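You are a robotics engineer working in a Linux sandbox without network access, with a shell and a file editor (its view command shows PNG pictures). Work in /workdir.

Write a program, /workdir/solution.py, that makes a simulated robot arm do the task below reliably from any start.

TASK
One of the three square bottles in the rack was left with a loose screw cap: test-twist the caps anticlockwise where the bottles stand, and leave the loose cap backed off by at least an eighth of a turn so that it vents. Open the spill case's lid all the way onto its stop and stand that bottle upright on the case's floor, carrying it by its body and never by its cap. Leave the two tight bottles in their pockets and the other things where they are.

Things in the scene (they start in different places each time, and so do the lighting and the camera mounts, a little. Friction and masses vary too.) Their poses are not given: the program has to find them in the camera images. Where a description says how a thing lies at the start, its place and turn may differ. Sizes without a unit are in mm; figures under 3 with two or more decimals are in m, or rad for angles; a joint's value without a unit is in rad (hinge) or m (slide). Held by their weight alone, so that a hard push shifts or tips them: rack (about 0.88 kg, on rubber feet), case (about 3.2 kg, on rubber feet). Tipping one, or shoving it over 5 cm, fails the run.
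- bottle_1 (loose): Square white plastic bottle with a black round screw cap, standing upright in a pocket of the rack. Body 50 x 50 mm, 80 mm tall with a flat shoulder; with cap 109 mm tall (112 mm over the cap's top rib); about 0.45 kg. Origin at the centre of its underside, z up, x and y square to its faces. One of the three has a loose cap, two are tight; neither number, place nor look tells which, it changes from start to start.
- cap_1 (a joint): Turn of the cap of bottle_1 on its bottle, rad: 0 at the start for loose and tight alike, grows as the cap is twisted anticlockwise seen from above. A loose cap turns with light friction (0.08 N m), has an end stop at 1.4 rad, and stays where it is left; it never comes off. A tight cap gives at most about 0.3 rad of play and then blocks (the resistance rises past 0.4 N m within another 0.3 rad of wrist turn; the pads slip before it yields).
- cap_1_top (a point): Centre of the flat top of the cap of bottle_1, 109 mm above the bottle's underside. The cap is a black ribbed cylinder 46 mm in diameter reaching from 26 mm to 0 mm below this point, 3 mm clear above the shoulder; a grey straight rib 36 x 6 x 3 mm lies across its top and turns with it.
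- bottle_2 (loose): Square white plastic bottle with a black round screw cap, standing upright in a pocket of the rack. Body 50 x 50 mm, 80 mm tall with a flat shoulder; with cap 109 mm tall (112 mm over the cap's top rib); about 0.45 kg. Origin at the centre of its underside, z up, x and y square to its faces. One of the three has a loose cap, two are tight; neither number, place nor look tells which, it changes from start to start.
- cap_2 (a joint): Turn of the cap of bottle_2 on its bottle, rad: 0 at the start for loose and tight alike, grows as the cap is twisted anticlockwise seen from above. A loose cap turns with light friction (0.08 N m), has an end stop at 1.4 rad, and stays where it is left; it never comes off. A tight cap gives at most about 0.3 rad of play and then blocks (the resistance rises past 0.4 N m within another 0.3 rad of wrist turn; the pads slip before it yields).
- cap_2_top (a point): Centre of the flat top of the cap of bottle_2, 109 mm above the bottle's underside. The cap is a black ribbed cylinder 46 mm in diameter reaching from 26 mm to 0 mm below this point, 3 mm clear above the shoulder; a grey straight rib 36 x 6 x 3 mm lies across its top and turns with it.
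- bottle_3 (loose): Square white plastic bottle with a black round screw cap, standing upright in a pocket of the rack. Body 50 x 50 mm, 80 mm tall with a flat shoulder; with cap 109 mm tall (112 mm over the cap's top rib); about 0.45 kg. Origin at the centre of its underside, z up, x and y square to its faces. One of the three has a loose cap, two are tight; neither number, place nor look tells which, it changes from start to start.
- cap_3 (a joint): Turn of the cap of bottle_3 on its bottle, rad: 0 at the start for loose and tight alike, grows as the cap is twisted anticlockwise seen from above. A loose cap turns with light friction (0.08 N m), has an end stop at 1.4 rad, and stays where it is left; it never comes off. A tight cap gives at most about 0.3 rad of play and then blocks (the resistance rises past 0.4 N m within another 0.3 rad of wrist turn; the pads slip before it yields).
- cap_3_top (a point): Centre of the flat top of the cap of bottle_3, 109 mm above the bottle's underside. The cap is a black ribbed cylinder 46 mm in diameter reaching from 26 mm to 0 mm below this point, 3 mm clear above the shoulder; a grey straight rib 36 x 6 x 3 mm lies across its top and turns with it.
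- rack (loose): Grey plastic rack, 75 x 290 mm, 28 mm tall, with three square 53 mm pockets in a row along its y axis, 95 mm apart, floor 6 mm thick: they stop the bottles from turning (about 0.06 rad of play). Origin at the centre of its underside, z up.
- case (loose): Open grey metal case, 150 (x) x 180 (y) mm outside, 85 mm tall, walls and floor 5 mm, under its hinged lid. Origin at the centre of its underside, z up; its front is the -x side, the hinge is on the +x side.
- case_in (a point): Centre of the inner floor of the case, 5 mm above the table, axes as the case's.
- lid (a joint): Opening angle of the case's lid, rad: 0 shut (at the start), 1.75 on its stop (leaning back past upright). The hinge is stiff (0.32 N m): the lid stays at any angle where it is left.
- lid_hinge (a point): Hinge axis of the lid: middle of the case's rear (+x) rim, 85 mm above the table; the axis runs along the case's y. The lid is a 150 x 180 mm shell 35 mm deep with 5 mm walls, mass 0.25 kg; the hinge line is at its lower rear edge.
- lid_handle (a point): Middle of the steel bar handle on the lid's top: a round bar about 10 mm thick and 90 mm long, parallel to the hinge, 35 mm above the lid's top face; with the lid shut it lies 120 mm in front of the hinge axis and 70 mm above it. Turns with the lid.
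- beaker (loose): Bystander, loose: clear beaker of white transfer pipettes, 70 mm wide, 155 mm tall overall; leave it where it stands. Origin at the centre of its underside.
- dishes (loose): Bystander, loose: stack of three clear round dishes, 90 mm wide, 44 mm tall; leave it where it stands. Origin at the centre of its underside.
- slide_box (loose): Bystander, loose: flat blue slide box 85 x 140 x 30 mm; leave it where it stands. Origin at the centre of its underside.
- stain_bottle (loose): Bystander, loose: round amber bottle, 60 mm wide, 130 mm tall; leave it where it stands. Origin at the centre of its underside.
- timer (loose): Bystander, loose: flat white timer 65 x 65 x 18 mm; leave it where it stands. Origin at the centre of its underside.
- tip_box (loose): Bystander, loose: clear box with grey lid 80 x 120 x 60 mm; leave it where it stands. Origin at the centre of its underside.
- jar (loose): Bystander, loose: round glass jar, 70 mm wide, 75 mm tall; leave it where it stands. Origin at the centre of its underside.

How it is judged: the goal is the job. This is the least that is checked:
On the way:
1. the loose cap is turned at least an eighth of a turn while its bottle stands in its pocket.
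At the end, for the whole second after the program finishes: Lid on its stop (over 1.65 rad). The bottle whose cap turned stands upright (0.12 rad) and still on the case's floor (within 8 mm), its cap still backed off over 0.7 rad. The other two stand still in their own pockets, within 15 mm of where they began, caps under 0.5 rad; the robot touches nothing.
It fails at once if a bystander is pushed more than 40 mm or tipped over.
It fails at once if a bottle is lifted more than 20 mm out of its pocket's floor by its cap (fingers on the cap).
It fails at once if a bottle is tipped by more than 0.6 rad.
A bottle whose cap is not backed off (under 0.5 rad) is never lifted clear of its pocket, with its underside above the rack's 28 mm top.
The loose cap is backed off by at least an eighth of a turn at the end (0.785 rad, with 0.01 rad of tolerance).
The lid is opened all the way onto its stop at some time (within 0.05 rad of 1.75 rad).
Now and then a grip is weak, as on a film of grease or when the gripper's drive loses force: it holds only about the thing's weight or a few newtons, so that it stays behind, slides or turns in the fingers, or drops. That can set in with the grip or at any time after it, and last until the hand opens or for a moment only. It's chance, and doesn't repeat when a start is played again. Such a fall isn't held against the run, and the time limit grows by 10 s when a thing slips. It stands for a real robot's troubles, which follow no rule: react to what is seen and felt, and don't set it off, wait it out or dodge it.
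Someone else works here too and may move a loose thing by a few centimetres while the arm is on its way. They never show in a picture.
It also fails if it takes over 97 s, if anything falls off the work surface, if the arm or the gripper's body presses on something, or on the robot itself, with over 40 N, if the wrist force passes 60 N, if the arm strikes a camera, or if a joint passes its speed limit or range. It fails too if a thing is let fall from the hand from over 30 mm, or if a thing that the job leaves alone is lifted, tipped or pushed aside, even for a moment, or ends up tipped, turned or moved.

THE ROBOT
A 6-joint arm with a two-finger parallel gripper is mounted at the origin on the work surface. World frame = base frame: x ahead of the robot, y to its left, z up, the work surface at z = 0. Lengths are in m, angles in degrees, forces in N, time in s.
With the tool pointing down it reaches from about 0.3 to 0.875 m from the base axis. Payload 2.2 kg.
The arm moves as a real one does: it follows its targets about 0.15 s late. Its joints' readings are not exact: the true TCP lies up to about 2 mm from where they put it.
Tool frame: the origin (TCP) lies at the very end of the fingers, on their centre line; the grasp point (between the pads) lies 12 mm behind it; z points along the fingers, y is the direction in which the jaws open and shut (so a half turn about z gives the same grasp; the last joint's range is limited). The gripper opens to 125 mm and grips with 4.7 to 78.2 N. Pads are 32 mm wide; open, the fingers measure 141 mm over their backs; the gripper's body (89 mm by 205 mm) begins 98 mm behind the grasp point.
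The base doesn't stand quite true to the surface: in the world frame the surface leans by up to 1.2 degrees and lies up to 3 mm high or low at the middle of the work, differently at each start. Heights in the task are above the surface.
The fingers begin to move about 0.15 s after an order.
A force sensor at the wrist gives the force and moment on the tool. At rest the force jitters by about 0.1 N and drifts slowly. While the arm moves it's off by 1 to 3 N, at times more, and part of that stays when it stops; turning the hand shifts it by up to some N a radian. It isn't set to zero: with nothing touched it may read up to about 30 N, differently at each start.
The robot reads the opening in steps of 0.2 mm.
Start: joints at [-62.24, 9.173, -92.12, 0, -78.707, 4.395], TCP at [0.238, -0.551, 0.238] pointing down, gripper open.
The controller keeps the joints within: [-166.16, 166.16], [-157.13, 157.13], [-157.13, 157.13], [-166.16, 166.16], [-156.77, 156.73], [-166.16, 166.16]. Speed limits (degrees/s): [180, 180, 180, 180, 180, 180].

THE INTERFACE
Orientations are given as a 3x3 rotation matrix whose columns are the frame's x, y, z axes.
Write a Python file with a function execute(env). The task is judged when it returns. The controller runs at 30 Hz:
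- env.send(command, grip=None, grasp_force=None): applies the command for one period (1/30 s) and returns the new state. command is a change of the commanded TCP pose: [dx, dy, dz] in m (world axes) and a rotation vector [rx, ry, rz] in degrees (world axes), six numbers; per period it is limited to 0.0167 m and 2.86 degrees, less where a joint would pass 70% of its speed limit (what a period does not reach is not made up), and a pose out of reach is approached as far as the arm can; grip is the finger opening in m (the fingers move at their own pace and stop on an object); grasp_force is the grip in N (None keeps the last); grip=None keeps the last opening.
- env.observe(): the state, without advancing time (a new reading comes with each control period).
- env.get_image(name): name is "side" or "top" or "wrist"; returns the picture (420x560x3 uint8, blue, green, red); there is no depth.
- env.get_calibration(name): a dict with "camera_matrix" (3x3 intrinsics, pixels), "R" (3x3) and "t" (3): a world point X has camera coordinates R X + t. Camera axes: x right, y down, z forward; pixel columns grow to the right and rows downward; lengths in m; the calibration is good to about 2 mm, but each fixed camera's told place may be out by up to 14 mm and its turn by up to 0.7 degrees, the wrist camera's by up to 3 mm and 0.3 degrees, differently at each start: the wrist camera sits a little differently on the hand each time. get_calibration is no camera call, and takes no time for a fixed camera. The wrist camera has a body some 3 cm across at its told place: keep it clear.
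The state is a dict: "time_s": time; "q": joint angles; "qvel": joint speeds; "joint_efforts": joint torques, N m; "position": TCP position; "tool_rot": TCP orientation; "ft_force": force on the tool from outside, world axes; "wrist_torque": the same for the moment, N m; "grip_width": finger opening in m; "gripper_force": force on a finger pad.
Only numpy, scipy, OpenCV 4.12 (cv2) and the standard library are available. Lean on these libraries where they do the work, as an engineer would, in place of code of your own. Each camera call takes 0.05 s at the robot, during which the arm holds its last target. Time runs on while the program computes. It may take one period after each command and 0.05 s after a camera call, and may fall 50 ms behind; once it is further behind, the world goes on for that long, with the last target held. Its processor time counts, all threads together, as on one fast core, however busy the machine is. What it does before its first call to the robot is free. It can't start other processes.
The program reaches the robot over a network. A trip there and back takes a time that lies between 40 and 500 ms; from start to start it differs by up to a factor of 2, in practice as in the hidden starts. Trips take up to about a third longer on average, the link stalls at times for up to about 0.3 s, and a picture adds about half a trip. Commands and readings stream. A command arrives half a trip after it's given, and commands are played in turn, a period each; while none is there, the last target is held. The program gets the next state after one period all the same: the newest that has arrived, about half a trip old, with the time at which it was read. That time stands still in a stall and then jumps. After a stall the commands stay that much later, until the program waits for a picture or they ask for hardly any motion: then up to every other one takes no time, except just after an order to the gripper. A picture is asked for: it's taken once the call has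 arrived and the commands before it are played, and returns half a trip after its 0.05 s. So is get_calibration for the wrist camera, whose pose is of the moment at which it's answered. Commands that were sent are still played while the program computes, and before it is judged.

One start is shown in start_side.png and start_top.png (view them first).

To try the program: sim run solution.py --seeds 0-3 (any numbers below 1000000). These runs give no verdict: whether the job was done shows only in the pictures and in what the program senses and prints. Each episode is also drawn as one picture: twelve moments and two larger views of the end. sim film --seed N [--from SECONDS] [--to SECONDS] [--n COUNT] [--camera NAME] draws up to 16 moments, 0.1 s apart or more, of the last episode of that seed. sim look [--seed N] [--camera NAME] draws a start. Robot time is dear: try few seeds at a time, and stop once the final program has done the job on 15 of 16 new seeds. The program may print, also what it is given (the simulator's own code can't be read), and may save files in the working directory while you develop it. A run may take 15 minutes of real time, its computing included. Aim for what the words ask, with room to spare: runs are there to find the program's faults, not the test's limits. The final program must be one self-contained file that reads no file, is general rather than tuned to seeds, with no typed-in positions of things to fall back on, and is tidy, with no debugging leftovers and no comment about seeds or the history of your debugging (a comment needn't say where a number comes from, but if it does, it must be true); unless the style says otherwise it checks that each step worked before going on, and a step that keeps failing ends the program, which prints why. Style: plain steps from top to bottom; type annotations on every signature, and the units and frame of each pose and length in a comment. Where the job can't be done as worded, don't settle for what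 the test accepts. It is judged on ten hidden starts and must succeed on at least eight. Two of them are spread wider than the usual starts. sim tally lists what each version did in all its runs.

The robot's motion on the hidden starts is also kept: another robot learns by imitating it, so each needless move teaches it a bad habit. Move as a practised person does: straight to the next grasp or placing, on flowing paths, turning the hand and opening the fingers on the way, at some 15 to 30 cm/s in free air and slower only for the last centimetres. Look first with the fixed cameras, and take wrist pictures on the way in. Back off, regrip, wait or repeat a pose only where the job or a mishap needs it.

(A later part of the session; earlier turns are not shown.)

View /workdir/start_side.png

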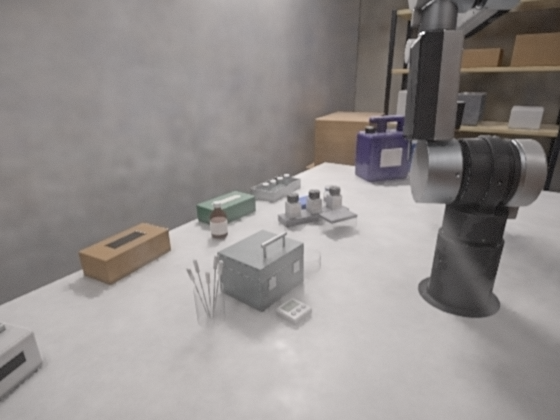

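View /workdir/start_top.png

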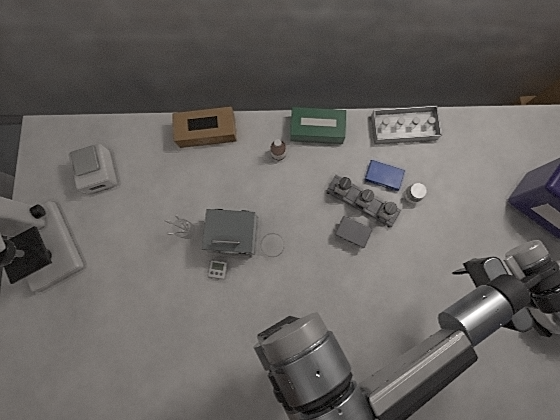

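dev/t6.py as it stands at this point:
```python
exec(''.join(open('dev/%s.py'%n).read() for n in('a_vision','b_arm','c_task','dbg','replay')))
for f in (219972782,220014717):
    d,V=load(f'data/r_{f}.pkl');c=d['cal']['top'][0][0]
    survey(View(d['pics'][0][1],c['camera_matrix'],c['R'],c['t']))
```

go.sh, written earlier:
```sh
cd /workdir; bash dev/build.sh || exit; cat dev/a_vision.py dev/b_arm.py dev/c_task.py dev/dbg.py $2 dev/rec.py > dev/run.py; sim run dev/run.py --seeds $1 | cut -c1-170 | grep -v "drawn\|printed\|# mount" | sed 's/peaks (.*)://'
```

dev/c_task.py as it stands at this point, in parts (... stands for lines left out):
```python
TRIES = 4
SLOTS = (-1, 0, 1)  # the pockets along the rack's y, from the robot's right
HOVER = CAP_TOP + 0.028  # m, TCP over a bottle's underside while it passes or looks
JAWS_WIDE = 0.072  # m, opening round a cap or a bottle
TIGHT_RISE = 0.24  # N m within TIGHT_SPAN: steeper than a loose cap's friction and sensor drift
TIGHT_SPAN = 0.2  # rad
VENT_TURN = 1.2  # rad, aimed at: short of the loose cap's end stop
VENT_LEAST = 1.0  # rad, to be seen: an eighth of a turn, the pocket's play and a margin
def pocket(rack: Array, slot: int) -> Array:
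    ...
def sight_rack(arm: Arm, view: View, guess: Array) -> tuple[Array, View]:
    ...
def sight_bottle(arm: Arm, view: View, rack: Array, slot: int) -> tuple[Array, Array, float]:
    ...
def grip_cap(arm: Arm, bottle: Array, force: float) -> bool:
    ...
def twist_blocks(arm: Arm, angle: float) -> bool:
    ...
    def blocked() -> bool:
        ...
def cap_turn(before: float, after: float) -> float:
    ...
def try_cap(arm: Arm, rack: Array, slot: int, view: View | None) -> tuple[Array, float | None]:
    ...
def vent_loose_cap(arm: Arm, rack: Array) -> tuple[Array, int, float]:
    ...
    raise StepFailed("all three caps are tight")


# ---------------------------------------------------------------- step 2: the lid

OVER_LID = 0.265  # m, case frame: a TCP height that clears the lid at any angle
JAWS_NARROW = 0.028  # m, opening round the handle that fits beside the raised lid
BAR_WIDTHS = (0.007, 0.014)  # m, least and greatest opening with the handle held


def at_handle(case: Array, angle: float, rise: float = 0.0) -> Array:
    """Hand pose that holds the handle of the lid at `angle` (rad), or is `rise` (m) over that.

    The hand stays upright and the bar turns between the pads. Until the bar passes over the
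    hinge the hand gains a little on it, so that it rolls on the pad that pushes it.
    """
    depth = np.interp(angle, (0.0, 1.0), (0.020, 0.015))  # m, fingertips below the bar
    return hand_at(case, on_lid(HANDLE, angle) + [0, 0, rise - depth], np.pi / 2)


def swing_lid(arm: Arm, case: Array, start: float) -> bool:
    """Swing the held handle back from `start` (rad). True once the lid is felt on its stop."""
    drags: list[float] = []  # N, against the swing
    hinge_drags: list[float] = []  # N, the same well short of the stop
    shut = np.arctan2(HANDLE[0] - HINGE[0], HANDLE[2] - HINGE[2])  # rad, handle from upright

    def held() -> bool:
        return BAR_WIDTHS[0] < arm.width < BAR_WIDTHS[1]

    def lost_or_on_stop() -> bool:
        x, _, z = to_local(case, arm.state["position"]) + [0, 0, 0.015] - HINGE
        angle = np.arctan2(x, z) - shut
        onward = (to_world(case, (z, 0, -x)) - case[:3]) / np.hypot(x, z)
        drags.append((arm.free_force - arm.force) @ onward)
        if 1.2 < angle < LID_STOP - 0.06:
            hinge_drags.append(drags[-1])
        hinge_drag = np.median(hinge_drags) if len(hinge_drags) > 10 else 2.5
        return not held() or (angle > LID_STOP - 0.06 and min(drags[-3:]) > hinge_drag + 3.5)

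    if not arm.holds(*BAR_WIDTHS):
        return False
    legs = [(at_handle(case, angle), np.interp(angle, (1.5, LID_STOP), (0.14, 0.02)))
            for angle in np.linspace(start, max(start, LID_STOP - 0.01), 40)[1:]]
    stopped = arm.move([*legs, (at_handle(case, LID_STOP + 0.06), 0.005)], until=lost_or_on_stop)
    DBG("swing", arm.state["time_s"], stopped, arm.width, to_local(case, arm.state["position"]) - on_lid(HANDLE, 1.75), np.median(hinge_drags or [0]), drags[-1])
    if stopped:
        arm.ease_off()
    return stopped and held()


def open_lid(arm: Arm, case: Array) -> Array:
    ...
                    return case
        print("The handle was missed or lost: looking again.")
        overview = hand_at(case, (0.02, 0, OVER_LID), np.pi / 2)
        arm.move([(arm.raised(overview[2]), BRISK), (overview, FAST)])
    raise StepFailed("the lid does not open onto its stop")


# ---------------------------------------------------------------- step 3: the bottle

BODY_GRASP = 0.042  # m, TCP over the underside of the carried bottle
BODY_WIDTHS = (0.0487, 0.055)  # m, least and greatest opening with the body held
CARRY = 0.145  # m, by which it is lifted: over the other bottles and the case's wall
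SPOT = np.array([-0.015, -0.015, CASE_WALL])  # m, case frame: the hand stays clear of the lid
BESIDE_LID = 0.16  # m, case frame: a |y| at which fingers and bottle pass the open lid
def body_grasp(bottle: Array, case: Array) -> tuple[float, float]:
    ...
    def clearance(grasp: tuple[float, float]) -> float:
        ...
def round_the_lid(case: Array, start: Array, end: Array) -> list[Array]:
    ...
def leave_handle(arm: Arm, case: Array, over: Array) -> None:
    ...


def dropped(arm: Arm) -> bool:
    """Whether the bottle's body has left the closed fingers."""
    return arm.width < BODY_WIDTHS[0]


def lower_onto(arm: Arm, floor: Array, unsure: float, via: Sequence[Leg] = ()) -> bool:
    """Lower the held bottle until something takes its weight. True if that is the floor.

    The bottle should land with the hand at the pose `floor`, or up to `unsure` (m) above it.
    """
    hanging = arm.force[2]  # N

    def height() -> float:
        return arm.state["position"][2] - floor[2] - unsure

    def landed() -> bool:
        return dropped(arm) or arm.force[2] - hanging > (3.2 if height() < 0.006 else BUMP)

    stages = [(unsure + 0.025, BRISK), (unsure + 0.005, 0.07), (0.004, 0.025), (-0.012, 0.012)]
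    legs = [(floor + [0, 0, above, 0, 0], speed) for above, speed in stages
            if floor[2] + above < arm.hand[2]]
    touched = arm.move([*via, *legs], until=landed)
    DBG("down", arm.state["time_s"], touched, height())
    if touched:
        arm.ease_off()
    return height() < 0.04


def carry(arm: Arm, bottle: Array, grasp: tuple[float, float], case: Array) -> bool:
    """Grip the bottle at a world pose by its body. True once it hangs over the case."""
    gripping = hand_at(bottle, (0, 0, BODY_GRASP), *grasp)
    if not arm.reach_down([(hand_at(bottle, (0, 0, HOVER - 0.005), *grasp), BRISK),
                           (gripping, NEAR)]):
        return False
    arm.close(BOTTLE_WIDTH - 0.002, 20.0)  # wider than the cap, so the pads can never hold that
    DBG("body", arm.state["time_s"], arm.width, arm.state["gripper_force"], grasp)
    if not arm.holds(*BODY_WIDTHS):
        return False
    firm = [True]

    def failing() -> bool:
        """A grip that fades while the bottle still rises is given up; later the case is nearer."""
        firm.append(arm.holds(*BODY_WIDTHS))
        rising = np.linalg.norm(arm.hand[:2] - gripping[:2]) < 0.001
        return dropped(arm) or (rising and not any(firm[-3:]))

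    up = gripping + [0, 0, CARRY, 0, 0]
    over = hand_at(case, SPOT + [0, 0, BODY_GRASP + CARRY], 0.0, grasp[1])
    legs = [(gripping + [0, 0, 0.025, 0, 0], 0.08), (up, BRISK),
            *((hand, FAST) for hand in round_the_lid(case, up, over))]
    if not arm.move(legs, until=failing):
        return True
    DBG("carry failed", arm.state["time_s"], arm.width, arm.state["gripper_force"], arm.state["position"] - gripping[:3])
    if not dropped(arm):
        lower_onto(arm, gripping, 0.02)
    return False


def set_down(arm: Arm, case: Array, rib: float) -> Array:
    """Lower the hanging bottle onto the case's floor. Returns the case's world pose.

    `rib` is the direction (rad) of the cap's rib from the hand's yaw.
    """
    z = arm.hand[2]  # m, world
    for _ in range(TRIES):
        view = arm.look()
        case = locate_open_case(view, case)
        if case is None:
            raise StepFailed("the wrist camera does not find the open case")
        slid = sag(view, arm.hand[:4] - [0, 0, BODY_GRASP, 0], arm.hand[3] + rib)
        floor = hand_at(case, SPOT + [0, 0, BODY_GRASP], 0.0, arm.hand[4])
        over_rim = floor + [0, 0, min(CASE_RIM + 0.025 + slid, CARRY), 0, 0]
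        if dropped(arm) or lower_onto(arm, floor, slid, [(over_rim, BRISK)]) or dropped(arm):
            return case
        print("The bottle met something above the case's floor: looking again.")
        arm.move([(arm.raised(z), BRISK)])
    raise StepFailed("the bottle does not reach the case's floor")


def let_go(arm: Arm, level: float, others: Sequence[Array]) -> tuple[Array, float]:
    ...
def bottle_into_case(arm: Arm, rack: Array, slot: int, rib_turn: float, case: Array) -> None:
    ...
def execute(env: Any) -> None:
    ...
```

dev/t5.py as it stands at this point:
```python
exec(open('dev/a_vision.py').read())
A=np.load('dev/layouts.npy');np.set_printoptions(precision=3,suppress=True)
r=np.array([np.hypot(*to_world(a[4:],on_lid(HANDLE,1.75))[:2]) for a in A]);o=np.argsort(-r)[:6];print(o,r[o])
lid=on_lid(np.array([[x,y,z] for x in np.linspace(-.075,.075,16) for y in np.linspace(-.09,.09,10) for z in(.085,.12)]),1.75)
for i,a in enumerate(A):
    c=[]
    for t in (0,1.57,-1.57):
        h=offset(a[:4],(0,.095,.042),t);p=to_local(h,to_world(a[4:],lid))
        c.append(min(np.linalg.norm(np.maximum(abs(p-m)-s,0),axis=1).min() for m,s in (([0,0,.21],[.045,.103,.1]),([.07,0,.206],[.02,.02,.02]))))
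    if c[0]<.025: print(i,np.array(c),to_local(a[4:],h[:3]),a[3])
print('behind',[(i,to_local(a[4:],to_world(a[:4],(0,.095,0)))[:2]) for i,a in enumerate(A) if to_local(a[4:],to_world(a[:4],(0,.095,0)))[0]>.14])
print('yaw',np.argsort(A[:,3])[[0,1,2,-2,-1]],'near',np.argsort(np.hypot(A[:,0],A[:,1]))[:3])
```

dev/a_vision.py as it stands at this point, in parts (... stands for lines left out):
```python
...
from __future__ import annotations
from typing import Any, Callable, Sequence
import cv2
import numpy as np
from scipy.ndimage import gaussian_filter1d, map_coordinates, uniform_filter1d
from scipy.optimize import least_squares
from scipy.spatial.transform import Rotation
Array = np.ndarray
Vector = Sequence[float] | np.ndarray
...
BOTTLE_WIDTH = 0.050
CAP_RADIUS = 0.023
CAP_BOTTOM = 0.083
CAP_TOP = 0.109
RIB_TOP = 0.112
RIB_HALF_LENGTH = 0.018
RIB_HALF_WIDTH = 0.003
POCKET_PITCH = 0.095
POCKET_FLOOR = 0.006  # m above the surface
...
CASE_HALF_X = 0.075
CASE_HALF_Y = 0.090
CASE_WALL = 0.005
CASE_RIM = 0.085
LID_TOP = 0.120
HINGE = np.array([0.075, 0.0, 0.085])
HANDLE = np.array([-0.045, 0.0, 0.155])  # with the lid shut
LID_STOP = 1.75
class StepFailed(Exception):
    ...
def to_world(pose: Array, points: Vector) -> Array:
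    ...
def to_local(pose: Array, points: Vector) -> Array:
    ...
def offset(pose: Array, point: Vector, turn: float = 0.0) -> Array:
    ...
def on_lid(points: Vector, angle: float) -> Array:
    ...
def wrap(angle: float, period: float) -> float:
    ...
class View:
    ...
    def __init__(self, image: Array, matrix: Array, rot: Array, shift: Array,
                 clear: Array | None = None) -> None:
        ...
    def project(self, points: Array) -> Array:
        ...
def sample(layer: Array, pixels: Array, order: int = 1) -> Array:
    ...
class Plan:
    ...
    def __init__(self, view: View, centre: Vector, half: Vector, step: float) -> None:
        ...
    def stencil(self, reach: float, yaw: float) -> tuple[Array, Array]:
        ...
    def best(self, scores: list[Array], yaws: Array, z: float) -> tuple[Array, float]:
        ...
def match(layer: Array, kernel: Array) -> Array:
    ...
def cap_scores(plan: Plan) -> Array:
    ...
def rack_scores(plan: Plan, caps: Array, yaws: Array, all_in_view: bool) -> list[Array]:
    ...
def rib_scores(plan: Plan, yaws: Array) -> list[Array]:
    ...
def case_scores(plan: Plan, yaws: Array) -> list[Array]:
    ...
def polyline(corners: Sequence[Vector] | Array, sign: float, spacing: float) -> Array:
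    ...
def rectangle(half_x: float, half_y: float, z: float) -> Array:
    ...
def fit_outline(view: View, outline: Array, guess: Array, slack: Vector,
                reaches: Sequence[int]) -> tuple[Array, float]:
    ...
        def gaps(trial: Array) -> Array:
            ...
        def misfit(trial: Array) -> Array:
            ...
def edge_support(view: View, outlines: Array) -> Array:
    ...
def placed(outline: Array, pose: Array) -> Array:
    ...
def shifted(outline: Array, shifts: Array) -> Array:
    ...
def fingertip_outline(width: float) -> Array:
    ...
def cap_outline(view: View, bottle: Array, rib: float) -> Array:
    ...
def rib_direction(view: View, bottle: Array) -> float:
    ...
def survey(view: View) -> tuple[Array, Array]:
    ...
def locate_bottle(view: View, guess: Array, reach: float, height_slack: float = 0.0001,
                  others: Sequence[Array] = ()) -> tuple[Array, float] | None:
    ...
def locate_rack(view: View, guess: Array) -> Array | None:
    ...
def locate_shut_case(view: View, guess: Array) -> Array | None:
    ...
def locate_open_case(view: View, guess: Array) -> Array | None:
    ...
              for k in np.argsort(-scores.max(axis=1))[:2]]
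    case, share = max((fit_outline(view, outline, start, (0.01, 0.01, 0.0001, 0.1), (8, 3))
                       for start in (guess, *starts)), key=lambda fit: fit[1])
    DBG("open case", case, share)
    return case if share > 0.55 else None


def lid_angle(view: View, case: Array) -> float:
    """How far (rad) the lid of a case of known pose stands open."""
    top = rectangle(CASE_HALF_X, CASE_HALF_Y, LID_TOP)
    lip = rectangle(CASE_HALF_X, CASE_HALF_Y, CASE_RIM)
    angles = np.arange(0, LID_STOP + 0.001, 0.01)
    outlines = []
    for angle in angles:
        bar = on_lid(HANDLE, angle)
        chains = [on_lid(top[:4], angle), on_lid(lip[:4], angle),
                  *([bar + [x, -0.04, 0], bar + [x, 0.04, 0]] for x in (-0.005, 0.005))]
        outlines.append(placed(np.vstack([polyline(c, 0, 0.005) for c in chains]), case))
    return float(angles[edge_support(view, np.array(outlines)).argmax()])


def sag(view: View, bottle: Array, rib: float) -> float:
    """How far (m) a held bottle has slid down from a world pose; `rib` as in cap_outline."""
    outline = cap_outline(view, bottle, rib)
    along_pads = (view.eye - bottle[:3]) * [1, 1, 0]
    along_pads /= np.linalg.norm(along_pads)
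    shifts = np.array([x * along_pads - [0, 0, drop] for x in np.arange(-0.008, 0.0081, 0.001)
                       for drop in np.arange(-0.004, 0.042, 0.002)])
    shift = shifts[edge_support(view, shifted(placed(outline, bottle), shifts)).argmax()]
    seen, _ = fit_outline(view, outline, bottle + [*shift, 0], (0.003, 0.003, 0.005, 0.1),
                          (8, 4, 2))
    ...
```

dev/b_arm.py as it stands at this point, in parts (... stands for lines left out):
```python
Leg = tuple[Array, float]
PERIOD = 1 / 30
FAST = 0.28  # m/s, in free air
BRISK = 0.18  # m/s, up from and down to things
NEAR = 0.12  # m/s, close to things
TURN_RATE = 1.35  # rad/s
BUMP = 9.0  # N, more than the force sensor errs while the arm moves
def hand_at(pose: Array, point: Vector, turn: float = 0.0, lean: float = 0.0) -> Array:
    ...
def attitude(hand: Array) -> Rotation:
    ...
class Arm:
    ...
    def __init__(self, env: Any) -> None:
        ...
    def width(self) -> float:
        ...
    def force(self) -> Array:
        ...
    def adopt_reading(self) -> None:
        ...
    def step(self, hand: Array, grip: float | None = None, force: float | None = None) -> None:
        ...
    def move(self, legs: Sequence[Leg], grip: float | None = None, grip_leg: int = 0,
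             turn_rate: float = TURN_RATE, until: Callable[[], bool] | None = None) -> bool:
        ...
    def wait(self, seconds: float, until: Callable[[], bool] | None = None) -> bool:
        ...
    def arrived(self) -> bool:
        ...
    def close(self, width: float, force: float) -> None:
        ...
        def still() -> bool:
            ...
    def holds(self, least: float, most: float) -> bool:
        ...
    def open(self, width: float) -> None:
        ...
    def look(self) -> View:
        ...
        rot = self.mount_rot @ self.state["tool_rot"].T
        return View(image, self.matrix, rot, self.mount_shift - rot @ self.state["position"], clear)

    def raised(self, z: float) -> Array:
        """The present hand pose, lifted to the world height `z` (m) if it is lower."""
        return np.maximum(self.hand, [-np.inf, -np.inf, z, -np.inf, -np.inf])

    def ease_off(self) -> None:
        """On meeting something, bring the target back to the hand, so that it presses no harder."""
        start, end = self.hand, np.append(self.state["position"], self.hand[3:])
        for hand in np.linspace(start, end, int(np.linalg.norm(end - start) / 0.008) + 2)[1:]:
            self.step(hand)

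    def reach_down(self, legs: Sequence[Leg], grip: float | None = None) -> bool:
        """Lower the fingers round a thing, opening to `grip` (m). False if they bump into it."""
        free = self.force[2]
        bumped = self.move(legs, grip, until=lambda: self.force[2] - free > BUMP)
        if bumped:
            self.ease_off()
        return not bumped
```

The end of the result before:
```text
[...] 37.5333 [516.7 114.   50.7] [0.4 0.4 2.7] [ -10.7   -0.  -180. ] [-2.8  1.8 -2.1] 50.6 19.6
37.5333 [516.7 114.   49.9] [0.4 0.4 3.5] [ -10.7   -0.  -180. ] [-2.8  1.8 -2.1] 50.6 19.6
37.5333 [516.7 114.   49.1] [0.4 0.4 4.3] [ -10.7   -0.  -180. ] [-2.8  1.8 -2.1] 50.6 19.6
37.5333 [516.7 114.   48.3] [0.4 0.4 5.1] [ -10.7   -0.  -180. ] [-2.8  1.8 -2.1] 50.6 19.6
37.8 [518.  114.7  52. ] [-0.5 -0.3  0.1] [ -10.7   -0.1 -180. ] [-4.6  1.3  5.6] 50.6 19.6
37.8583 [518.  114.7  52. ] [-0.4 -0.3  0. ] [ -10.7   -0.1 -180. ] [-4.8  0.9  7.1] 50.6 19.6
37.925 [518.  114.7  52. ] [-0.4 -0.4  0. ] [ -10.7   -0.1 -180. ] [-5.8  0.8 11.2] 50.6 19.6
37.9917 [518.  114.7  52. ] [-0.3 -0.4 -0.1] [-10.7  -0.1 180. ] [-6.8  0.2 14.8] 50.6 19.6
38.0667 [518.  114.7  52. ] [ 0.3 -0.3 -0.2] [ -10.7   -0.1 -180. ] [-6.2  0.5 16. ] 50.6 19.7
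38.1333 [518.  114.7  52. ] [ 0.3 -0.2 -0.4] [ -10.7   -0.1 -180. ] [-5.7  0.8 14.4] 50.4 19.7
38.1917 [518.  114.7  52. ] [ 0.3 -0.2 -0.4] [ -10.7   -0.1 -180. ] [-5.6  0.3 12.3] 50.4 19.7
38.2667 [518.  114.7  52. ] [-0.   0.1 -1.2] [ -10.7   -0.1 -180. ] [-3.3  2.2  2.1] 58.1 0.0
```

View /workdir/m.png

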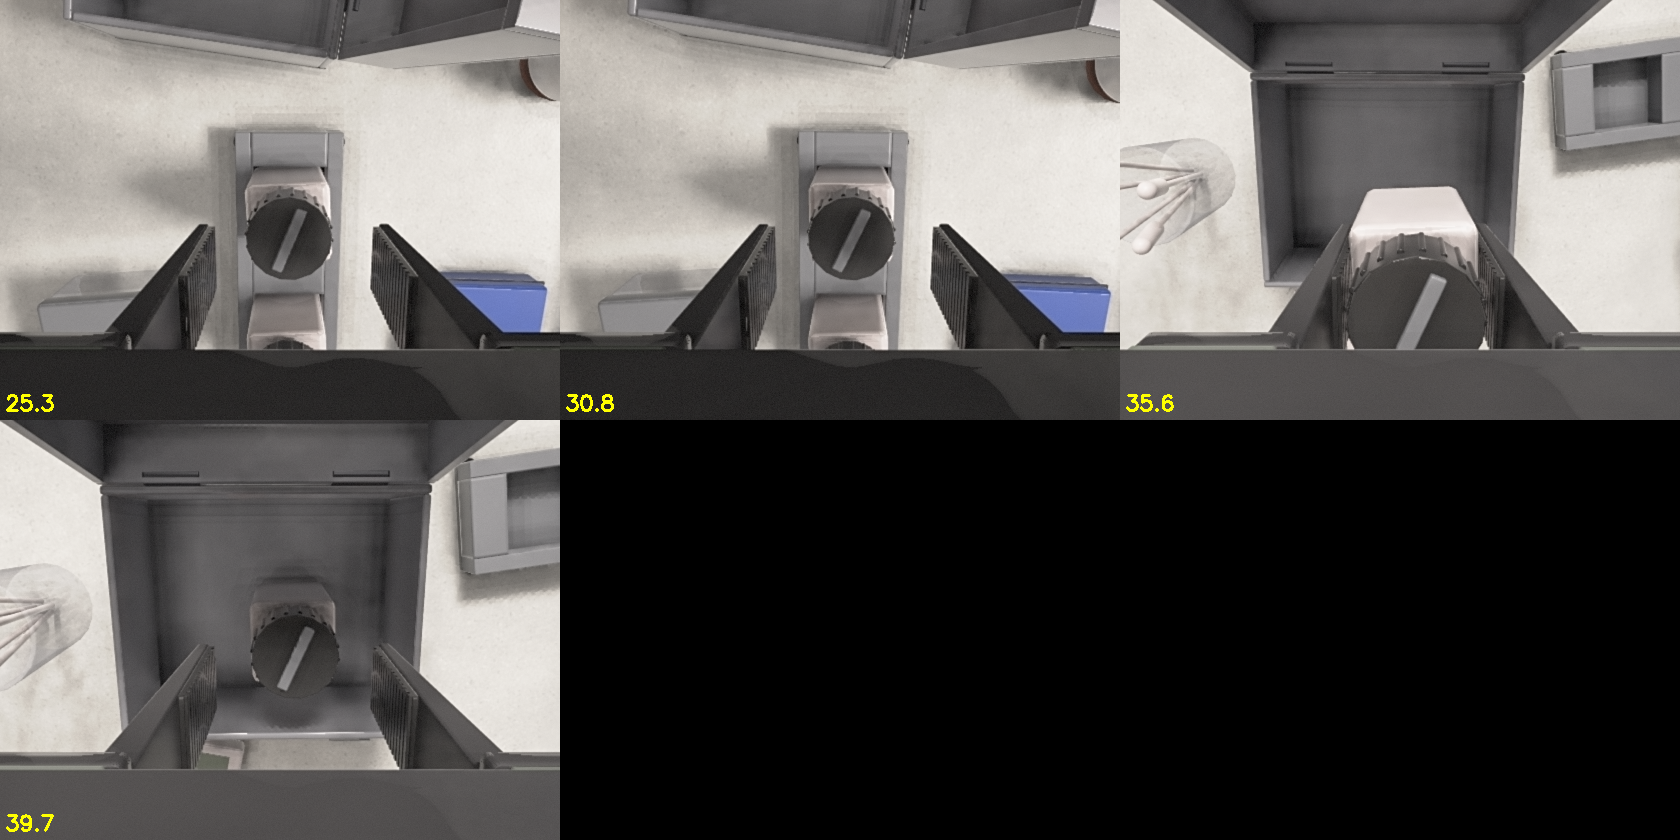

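```bash
cd /workdir; python3 - <<'E'
s=open('dev/c_task.py').read()
s=s.replace("        lower_onto(arm, gripping, 0.02)\n","        arm.reach_down([(gripping, 0.08)])\n")
s=s.replace("def lower_onto(arm: Arm, floor: Array, unsure: float, via: Sequence[Leg] = ()) -> bool:","def lower_onto(arm: Arm, floor: Array, unsure: float) -> bool:")
a=s.index("    stages = [");b=s.index('    DBG("down"')
s=s[:a]+'''    stages = [(min(CASE_RIM + 0.025 + unsure, CARRY), BRISK), (unsure + 0.025, BRISK),
              (unsure + 0.005, 0.07), (0.004, 0.025), (-0.012, 0.012)]  # m above `floor`, m/s
    touched = arm.move([(floor + [0, 0, above, 0, 0], speed) for above, speed in stages],
                       until=landed)
'''+s[b:]
s=s.replace("        over_rim = floor + [0, 0, min(CASE_RIM + 0.025 + slid, CARRY), 0, 0]\n","").replace(", slid, [(over_rim, BRISK)])",", slid)")
open('dev/c_task.py','w').write(s)
E
cat > dev/faults.py <<'E'

_n={'cap':0,'lid':0,'sb':0}
_gc=grip_cap
def grip_cap(arm,b,f):
    _n['cap']+=1
    return _gc(arm,b,4.7 if _n['cap']==1 else f)
_sw=swing_lid
def swing_lid(arm,case,start):
    _n['lid']+=1
    if _n['lid']>2: return _sw(arm,case,start)
    x=to_world(case,on_lid(HANDLE,[0,.3,1.25][_n['lid']]))[0];st=arm.step
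    def step(h,g=None,f=None): st(h,0.02 if h[0]>x else g,f)
    arm.step=step;r=_sw(arm,case,start);del arm.step;return r
_sb=sight_bottle
def sight_bottle(arm,view,rack,slot):
    _n['sb']+=1
    return _sb(arm,view,rack+([.02,.03,0,.08] if _n['sb']==3 or _n['lid'] else 0),slot)
_sd=set_down
def set_down(arm,case,rib): return _sd(arm,case+[.025,-.02,0,.06],rib)
def body_grasp(b,c): return (np.pi/2,0.3)
E
bash dev/go.sh 61 dev/faults.py;  python3 dev/plot.py $(ls -t data/r_* | head -1) 17 65
```

View /workdir/m.png

View /workdir/m2.png

```text
seed 61: ran (36.67 s, 1.43 s of it while the program computed)
   {'wrist_N': 59.52, 'joint_speed': 0.43}
     # survey [ 0.612  -0.096   0.006  -0.1047] 0.9653 [ 0.476   0.14    0.     -0.1396] 0.685
     # rack [ 0.6176 -0.0872  0.0058 -0.1043] 1.7269 0.988
     # bottle [ 0.6078 -0.1817  0.0058  3.0367] 1.6249 0.9808
     # twist 6.8917 True False 1.2 4.6985
     # bottle [ 0.6076 -0.1816  0.0058  0.1255] 1.5969 0.9808
    The grip on the cap did not hold: taking it again.
     # bottle [ 0.6075 -0.1816  0.0058  0.1261] 1.5552 0.9808
     # twist 11.55 True True 0.1983 14.0003
    Cap 1 from the right is tight.
     # bottle [ 0.6172 -0.0868  0.0058  3.0347] 1.531 1.0
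    The bottle is not where it was: finding the rack again.
     # rack [ 0.617  -0.0867  0.0056 -0.1059] 2.0551 0.9901
     # bottle [ 0.6171 -0.0868  0.0056  3.0355] 1.5483 0.9904
     # twist 16.7917 True False 1.2 12.0097
     # bottle [ 0.6177 -0.087   0.0056  1.0773] 1.558 0.9423
    Cap 2 from the right is loose: backed off by 1.18 rad.
     # case [ 0.4741  0.1454 -0.0013 -0.0922] 0.5177 1.0
     # swing 22.525 True 0.0175 [-0.1765  0.0012 -0.0158] 0.0 1.6562
    The handle was missed or lost: looking again.
     # lid angle 0.46
     # swing 27.325 True 0.0164 [-0.0574  0.002   0.0109] 2.843 2.843
    The handle was missed or lost: looking again.
     # lid angle 0.0
     # case [ 0.4951  0.1569 -0.005  -0.1717] 0.3978 0.6232
    The handle was missed or lost: looking again.
     # lid angle 0.0
     # case [ 0.4877  0.1439 -0.0087 -0.0899] 0.4222 0.8016
    The handle was missed or lost: looking again.
    Stopped: the lid does not open onto its stop.
    LOG /workdir/data/r_220359379.pkl
1 run
```

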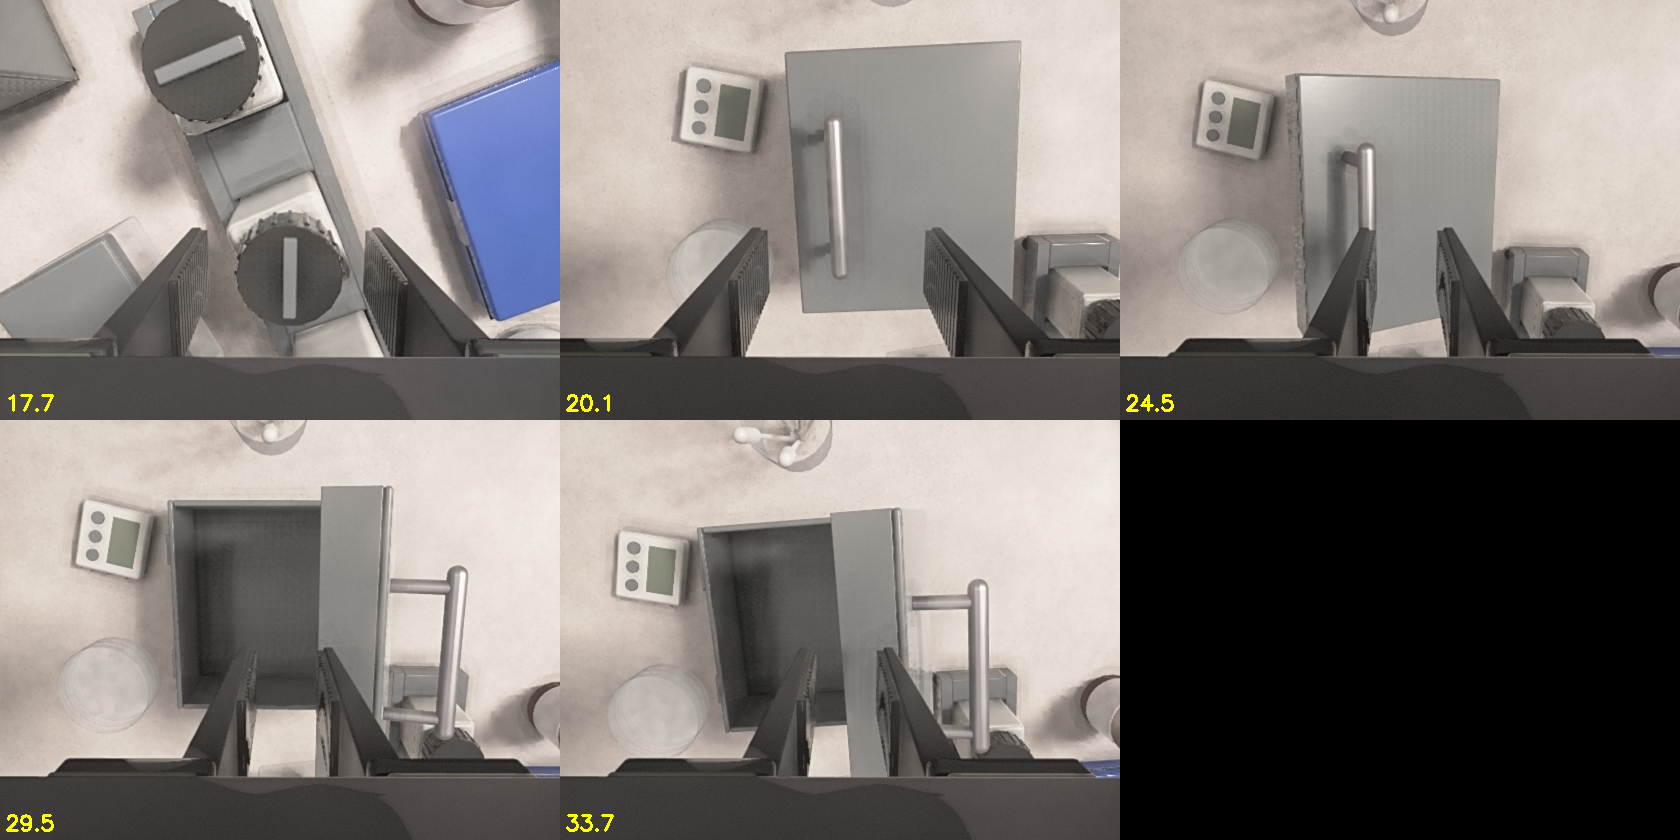

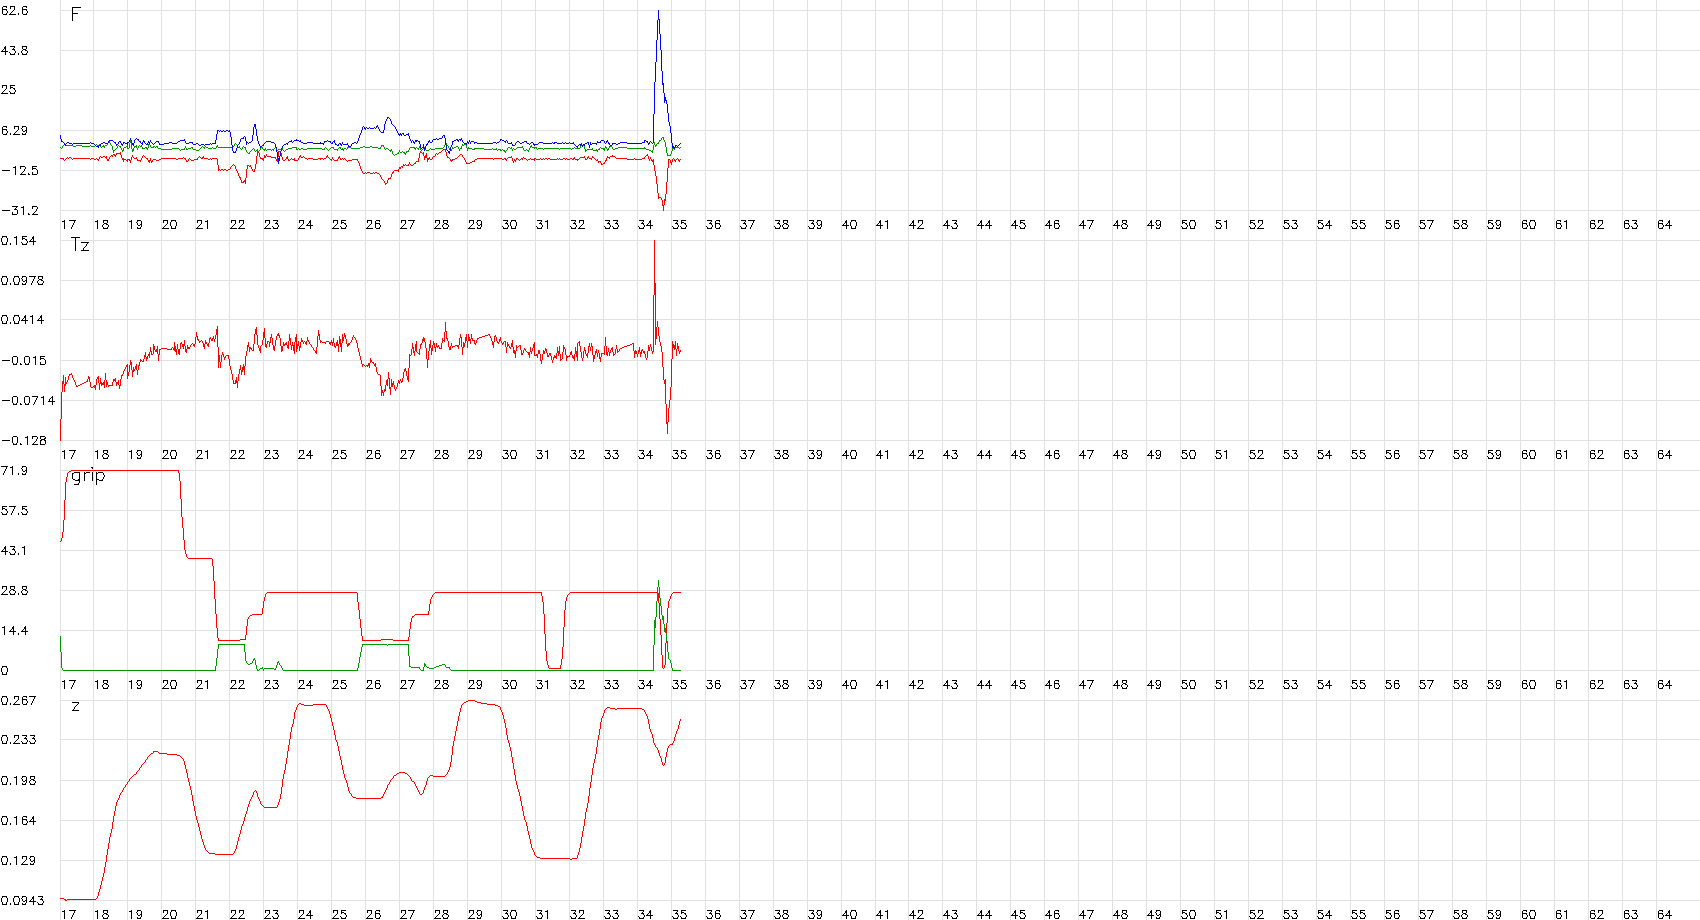

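```bash
cd /workdir; python3 - <<'E'
s=open('dev/a_vision.py').read()
a=s.index("def lid_angle");b=s.index("def sag")
s=s[:a]+'''def lid_angle(view: View, case: Array) -> float:
    """How far (rad) the lid of the case at a world pose stands open, by its handle and front."""
    front = np.array([[x, y, LID_TOP] for x, y in ((-0.03, CASE_HALF_Y), (-CASE_HALF_X, CASE_HALF_Y),
                      (-CASE_HALF_X, -CASE_HALF_Y), (-0.03, -CASE_HALF_Y))])  # m, case frame
    angles = np.arange(0, LID_STOP + 0.001, 0.01)
    outlines = []
    for angle in angles:
        bar = on_lid(HANDLE, angle)
        flank = np.cross(to_local(case, view.eye) - bar, [0, 1, 0])
        flank *= 0.0055 / np.linalg.norm(flank)
        chains = [polyline(bar + side + [[0, -0.045, 0], [0, 0.045, 0]], 0, 0.002)
                  for side in (flank, -flank)]
        outlines.append(placed(np.vstack([*chains, polyline(on_lid(front, angle), 0, 0.004)]), case))
    support = edge_support(view, np.array(outlines))
    DBG("lid", support.max(), support[abs(angles - angles[support.argmax()]) > 0.04].max())
    return float(angles[support.argmax()])


'''+s[b:]
open('dev/a_vision.py','w').write(s)
s=open('dev/c_task.py').read()
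s=s.replace('''    if stopped:
        arm.ease_off()
    return stopped and held()''','''    if stopped and held():
        arm.ease_off()
    return held()''')
s=s.replace('''from `start` (rad). True once the lid is felt on its stop."""''','''from `start` (rad) until the stop is felt. False if it's lost."""''')
open('dev/c_task.py','w').write(s)
s=open('dev/b_arm.py').read()
s=s.replace('''    def ease_off(self) -> None:
        """On meeting something, bring the target back to the hand, so that it presses no harder."""
        start, end = self.hand, np.append(self.state["position"], self.hand[3:])''','''    def ease_off(self, rise: float = 0.0) -> None:
        """On meeting something, take the target back to the hand, or to `rise` (m) above it."""
        start, end = self.hand, np.append(self.state["position"] + [0, 0, rise], self.hand[3:])''')
s=s.replace("            self.ease_off()","            self.ease_off(0.015)")
open('dev/b_arm.py','w').write(s)
E
cat > dev/t6.py <<'E'
exec(''.join(open('dev/%s.py'%n).read() for n in('a_vision','b_arm','c_task','dbg','replay')))
d,V=load('data/r_220359379.pkl');c=np.array([ 0.4741,0.1454,-0.0013,-0.0922])
for v in V[-4:]:
    print(lid_angle(v,c))
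def DBG(*a):pass
for v in V[-4:]: print([lid_angle(v,c+e) for e in np.r_[np.eye(4),-np.eye(4)]*[.003,.003,.003,.01]])
E
python3 dev/t6.py
```

```text
 # mount [-0.0007 -0.0006  0.0012  0.0017] 1.0
 # lid 0.5158 0.3997
0.02
 # lid 0.4184 0.3776
0.46
 # lid 0.5763 0.4153
1.33
 # lid 0.5143 0.4556
1.33
[0.0, 0.04, 0.03, 0.02, 0.02, 0.02, 0.02, 0.02]
[0.22, 0.25, 0.46, 0.46, 0.49, 0.46, 0.46, 0.46]
[1.31, 1.33, 1.32, 1.33, 1.35, 1.33, 1.33, 1.33]
[1.3, 1.33, 1.32, 1.33, 1.35, 1.33, 1.33, 1.33]
```

```bash
cd /workdir; python3 - <<'E'
s=open('dev/a_vision.py').read()
a=s.index("def lid_angle");b=s.index("    outlines = []\n    for angle")
s=s[:a]+'''def lid_angle(view: View, case: Array, felt: float) -> float:
    """How far (rad) the lid of the case at a world pose stands open, by its handle and front.

    `felt` (rad) is where the hand last had it.
    """
    front = np.minimum(rectangle(CASE_HALF_X, CASE_HALF_Y, LID_TOP)[:4], (-0.03, np.inf, np.inf))
    angles = np.clip(felt + np.arange(-0.15, 0.4, 0.01), 0, LID_STOP)
'''+s[b:]
s=s.replace('''        outlines.append(placed(np.vstack([*chains, polyline(on_lid(front, angle), 0, 0.004)]), case))
''','''        chains.append(polyline(on_lid(front, angle), 0, 0.004))
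        outlines.append(placed(np.vstack(chains), case))
''')
open('dev/a_vision.py','w').write(s)
s=open('dev/c_task.py').read()
a=s.index("def swing_lid");b=s.index("# ---------------------------------------------------------------- step 3")
s=s[:a]+'''def felt_angle(arm: Arm, case: Array) -> float:
    """The lid's angle (rad) at which its handle would be between the pads."""
    x, _, z = to_local(case, arm.state["position"]) + [0, 0, BAR_DEPTH] - HINGE
    return float(np.arctan2(z, -x) - HANDLE_SLOPE)


def swing_lid(arm: Arm, case: Array, start: float) -> bool:
    """Swing the held handle back from `start` (rad) until the stop is felt. False if it is lost."""
    drags: list[float] = []  # N, against the swing
    hinge_drags: list[float] = []  # N, the same while short of the stop

    def held() -> bool:
        return BAR_WIDTHS[0] < arm.width < BAR_WIDTHS[1]

    def lost_or_on_stop() -> bool:
        angle = felt_angle(arm, case)
        slope = angle + HANDLE_SLOPE
        onward = to_world(case, (np.sin(slope), 0, np.cos(slope))) - case[:3]
        drags.append((arm.free_force - arm.force) @ onward)
        near_stop = angle > LID_STOP - 0.06
        if angle > 1.2 and not near_stop:
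            hinge_drags.append(drags[-1])
        hinge_drag = np.median(hinge_drags) if len(hinge_drags) > 10 else 2.5
        return not held() or (near_stop and min(drags[-3:]) > hinge_drag + 3.5)

    legs = [(at_handle(case, angle), np.interp(angle, (1.5, LID_STOP), (0.14, 0.02)))
            for angle in np.linspace(start, max(start, LID_STOP - 0.01), 40)[1:]]
    stopped = arm.move([*legs, (at_handle(case, LID_STOP + 0.06), 0.005)], until=lost_or_on_stop)
    DBG("swing", arm.state["time_s"], stopped, arm.width, felt_angle(arm, case), np.median(hinge_drags or [0]), drags[-1])
    if stopped and held():
        arm.ease_off()
    return held()


def open_lid(arm: Arm, case: Array) -> Array:
    """Open the lid onto its stop, from a rough world pose of the case. Returns the exact pose."""
    over = hand_at(case, HANDLE + [0, -0.012, 0.065], np.pi / 2)
    arm.move([(arm.raised(case[2] + HANDLE[2] + 0.025), BRISK), (over, FAST)])
    felt = None  # rad, where the hand lost the lid
    for _ in range(TRIES):
        view = arm.look()
        angle = 0.0 if felt is None else lid_angle(view, case, felt)
        found = locate_shut_case(view, case) if felt is None else case
        if found is not None:
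            case = found
            legs = [(at_handle(case, angle, 0.045 if angle < 0.5 else 0.07), BRISK),
                    (at_handle(case, angle), NEAR)]
            if arm.reach_down(legs, grip=0.040 if angle < 0.1 else JAWS_NARROW):
                arm.close(0.0, 9.0)
                gripped = arm.holds(*BAR_WIDTHS)
                on_stop = gripped and swing_lid(arm, case, angle)
                felt = felt_angle(arm, case) if gripped else felt
                arm.open(JAWS_NARROW)
                if on_stop:
                    print("The lid is on its stop.")
                    return case
        print("The handle was missed or lost: looking again.")
        overview = hand_at(case, (on_lid(HANDLE, felt or 0.0)[0], -0.02, OVER_LID), np.pi / 2)
        arm.move([(arm.raised(overview[2]), BRISK), (overview, FAST)], grip=JAWS_WIDE, grip_leg=1)
    raise StepFailed("the lid does not open onto its stop")


'''+s[b:]
s=s.replace("(0.020, 0.015))  # m, fingertips below the bar","(BAR_DEPTH + 0.005, BAR_DEPTH))")
s=s.replace("BAR_WIDTHS = (","HANDLE_SLOPE = np.arctan2(0.070, 0.120)  # rad, from the hinge up to the shut lid's handle\nBAR_DEPTH = 0.015  # m, fingertips below the held bar\nBAR_WIDTHS = (")
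open('dev/c_task.py','w').write(s)
E
sed -i "s/4.7 if _n\['cap'\]==1 else f/f/; s/_n\['sb'\]==3 or //" dev/faults.py
bash dev/go.sh 61 dev/faults.py;  python3 dev/plot.py $(ls -t data/r_* | head -1) 12 50
```

View /workdir/m.png

View /workdir/m2.png

```text
seed 61: ran (39.88 s, 1.48 s of it while the program computed)
   {'wrist_N': 13.78, 'joint_speed': 0.65}
     # survey [ 0.612  -0.096   0.006  -0.1047] 0.9653 [ 0.476   0.14    0.     -0.1396] 0.685
     # rack [ 0.6175 -0.0872  0.005  -0.1039] 1.7272 0.9579
     # bottle [ 0.6076 -0.1817  0.005   3.0343] 1.6322 1.0
     # twist 5.9167 True True 0.51 11.9984
    Cap 1 from the right is tight.
     # bottle [ 0.6168 -0.0868  0.005   3.0405] 1.5189 0.9904
     # twist 10.8833 True False 1.2 12.0079
     # bottle [ 0.6177 -0.0873  0.005   1.0798] 1.5485 0.9712
    Cap 2 from the right is loose: backed off by 1.18 rad.
     # case [ 0.474   0.1454 -0.0013 -0.0928] 0.5126 1.0
     # swing 16.65 True 0.0158 0.322 0.0 2.9331
    The handle was missed or lost: looking again.
     # lid 0.7214 0.5839
     # swing 21.3583 True 0.0158 1.2847 2.7762 2.7762
    The handle was missed or lost: looking again.
     # lid 0.6111 0.4689
     # swing 25.9917 True 0.0106 1.7446 2.2742 9.7072
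    The lid is on its stop.
     # bottle [ 0.6173 -0.0874  0.005   1.0792] 1.5857 1.0
    The bottle is not where it was: finding the rack again.
     # rack [ 0.6172 -0.0874  0.0037 -0.101 ] 1.3809 0.9856
     # bottle [ 0.6172 -0.0876  0.0037  1.0801] 1.6084 0.9904
     # body 30.975 0.0508 19.5088 (1.5707963267948966, 0.3)
     # open case [ 0.4765  0.1461 -0.0013 -0.0746] 0.8919
     # sag [0. 0. 0.] [-0.0005  0.0006 -0.0012  0.0091] 0.9615
     # down 36.4583 True -0.002
     # bottle [ 0.4634  0.1336 -0.      2.6861] 1.3399 0.9423
    The bottle stands in the case.
    LOG /workdir/data/r_220474597.pkl
1 run
```

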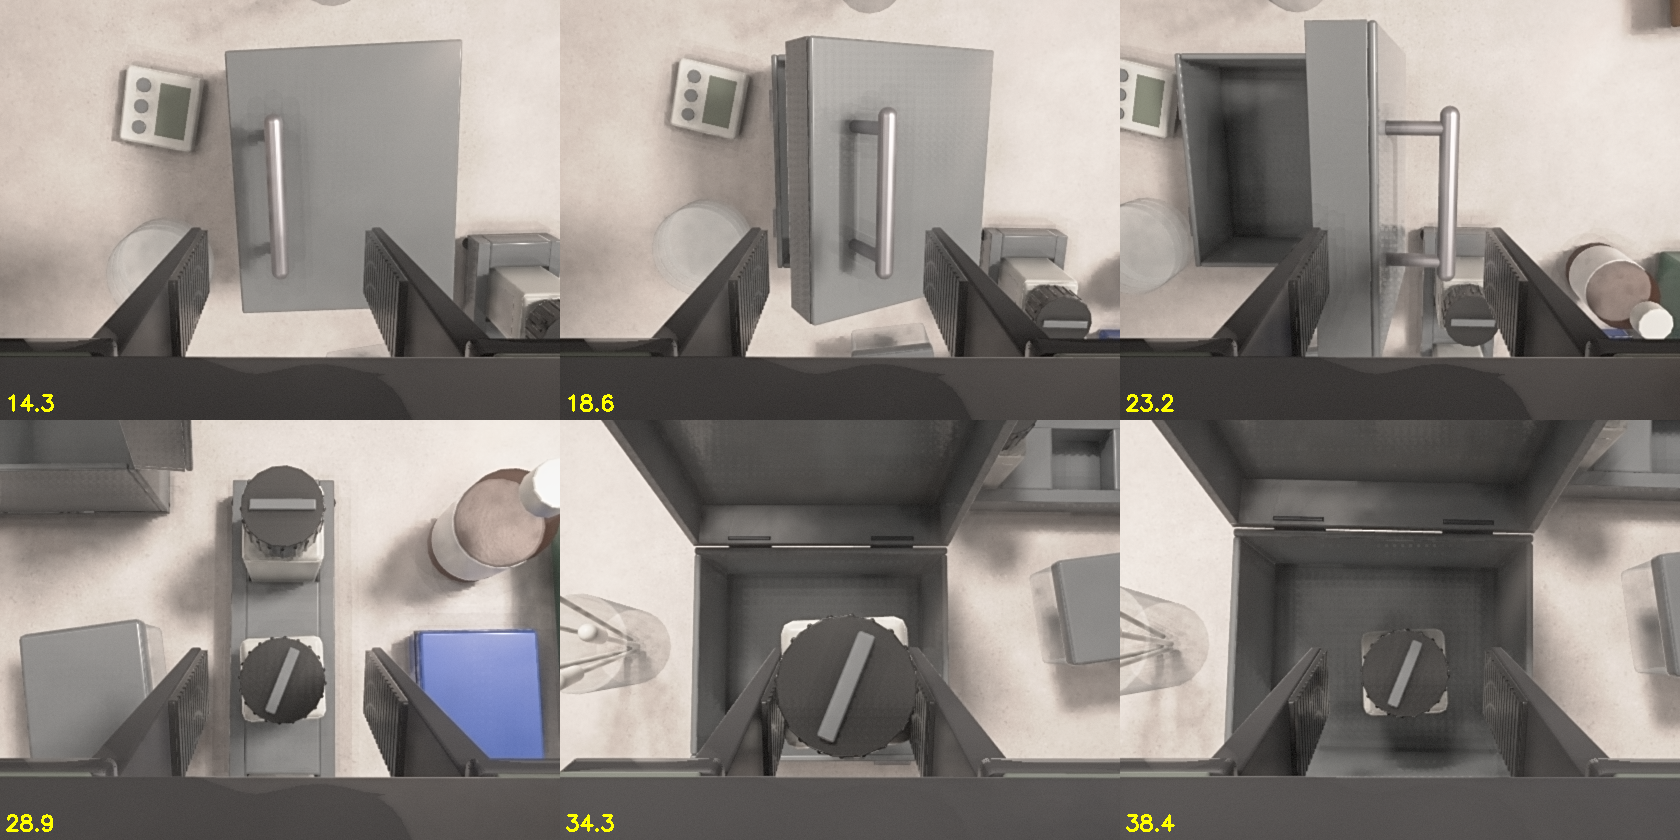

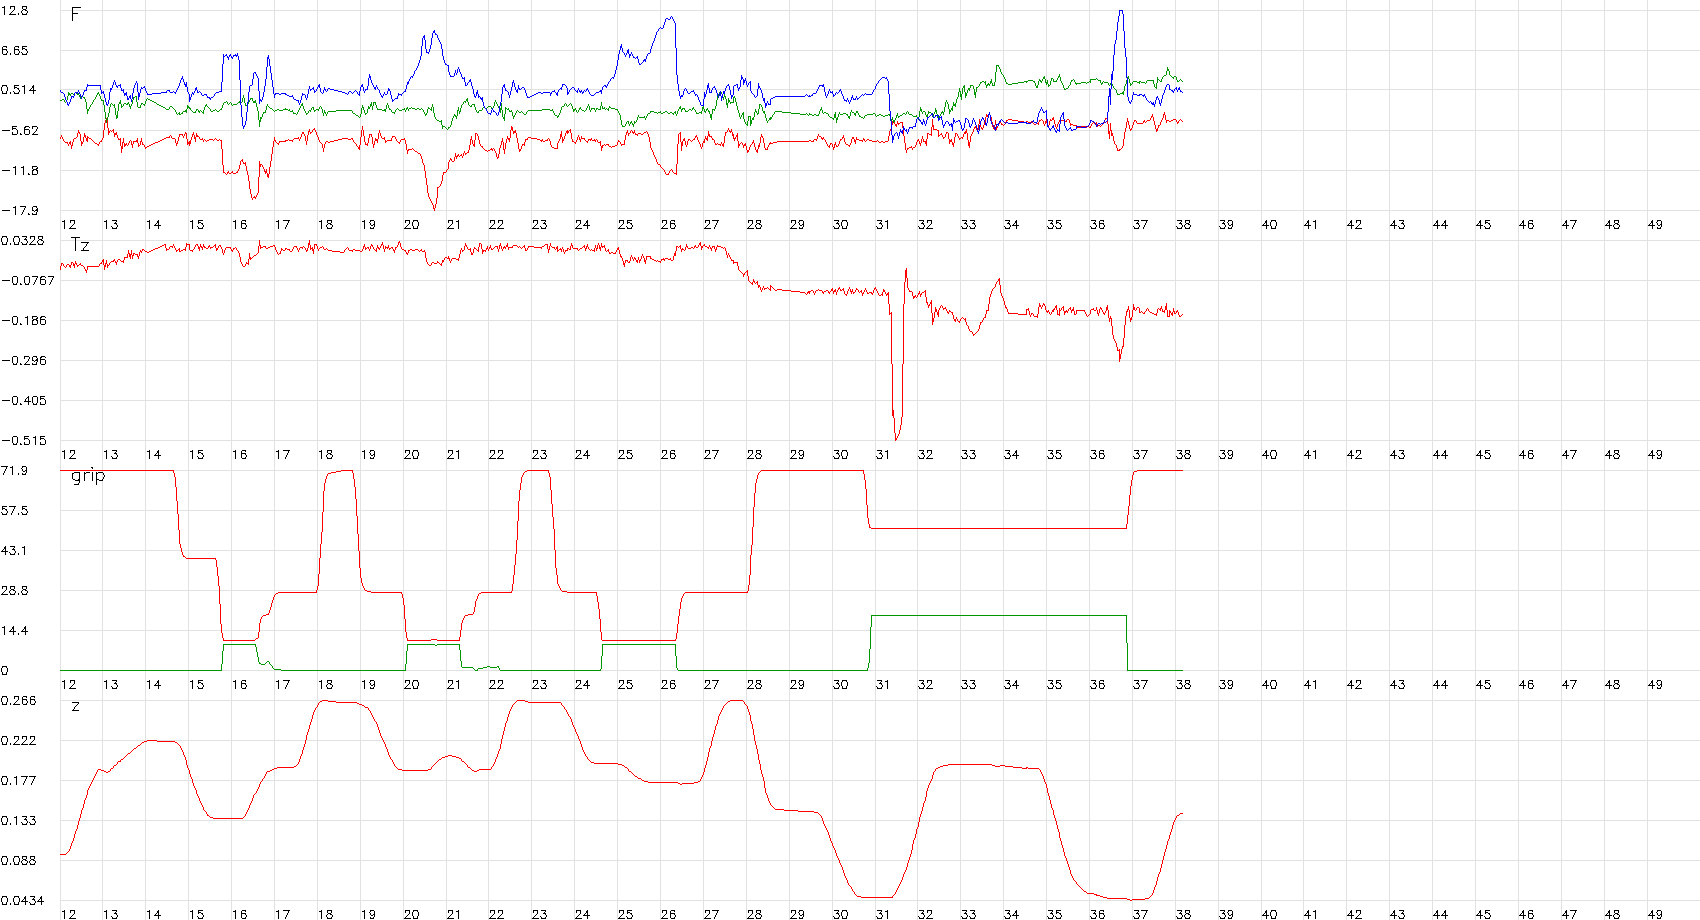

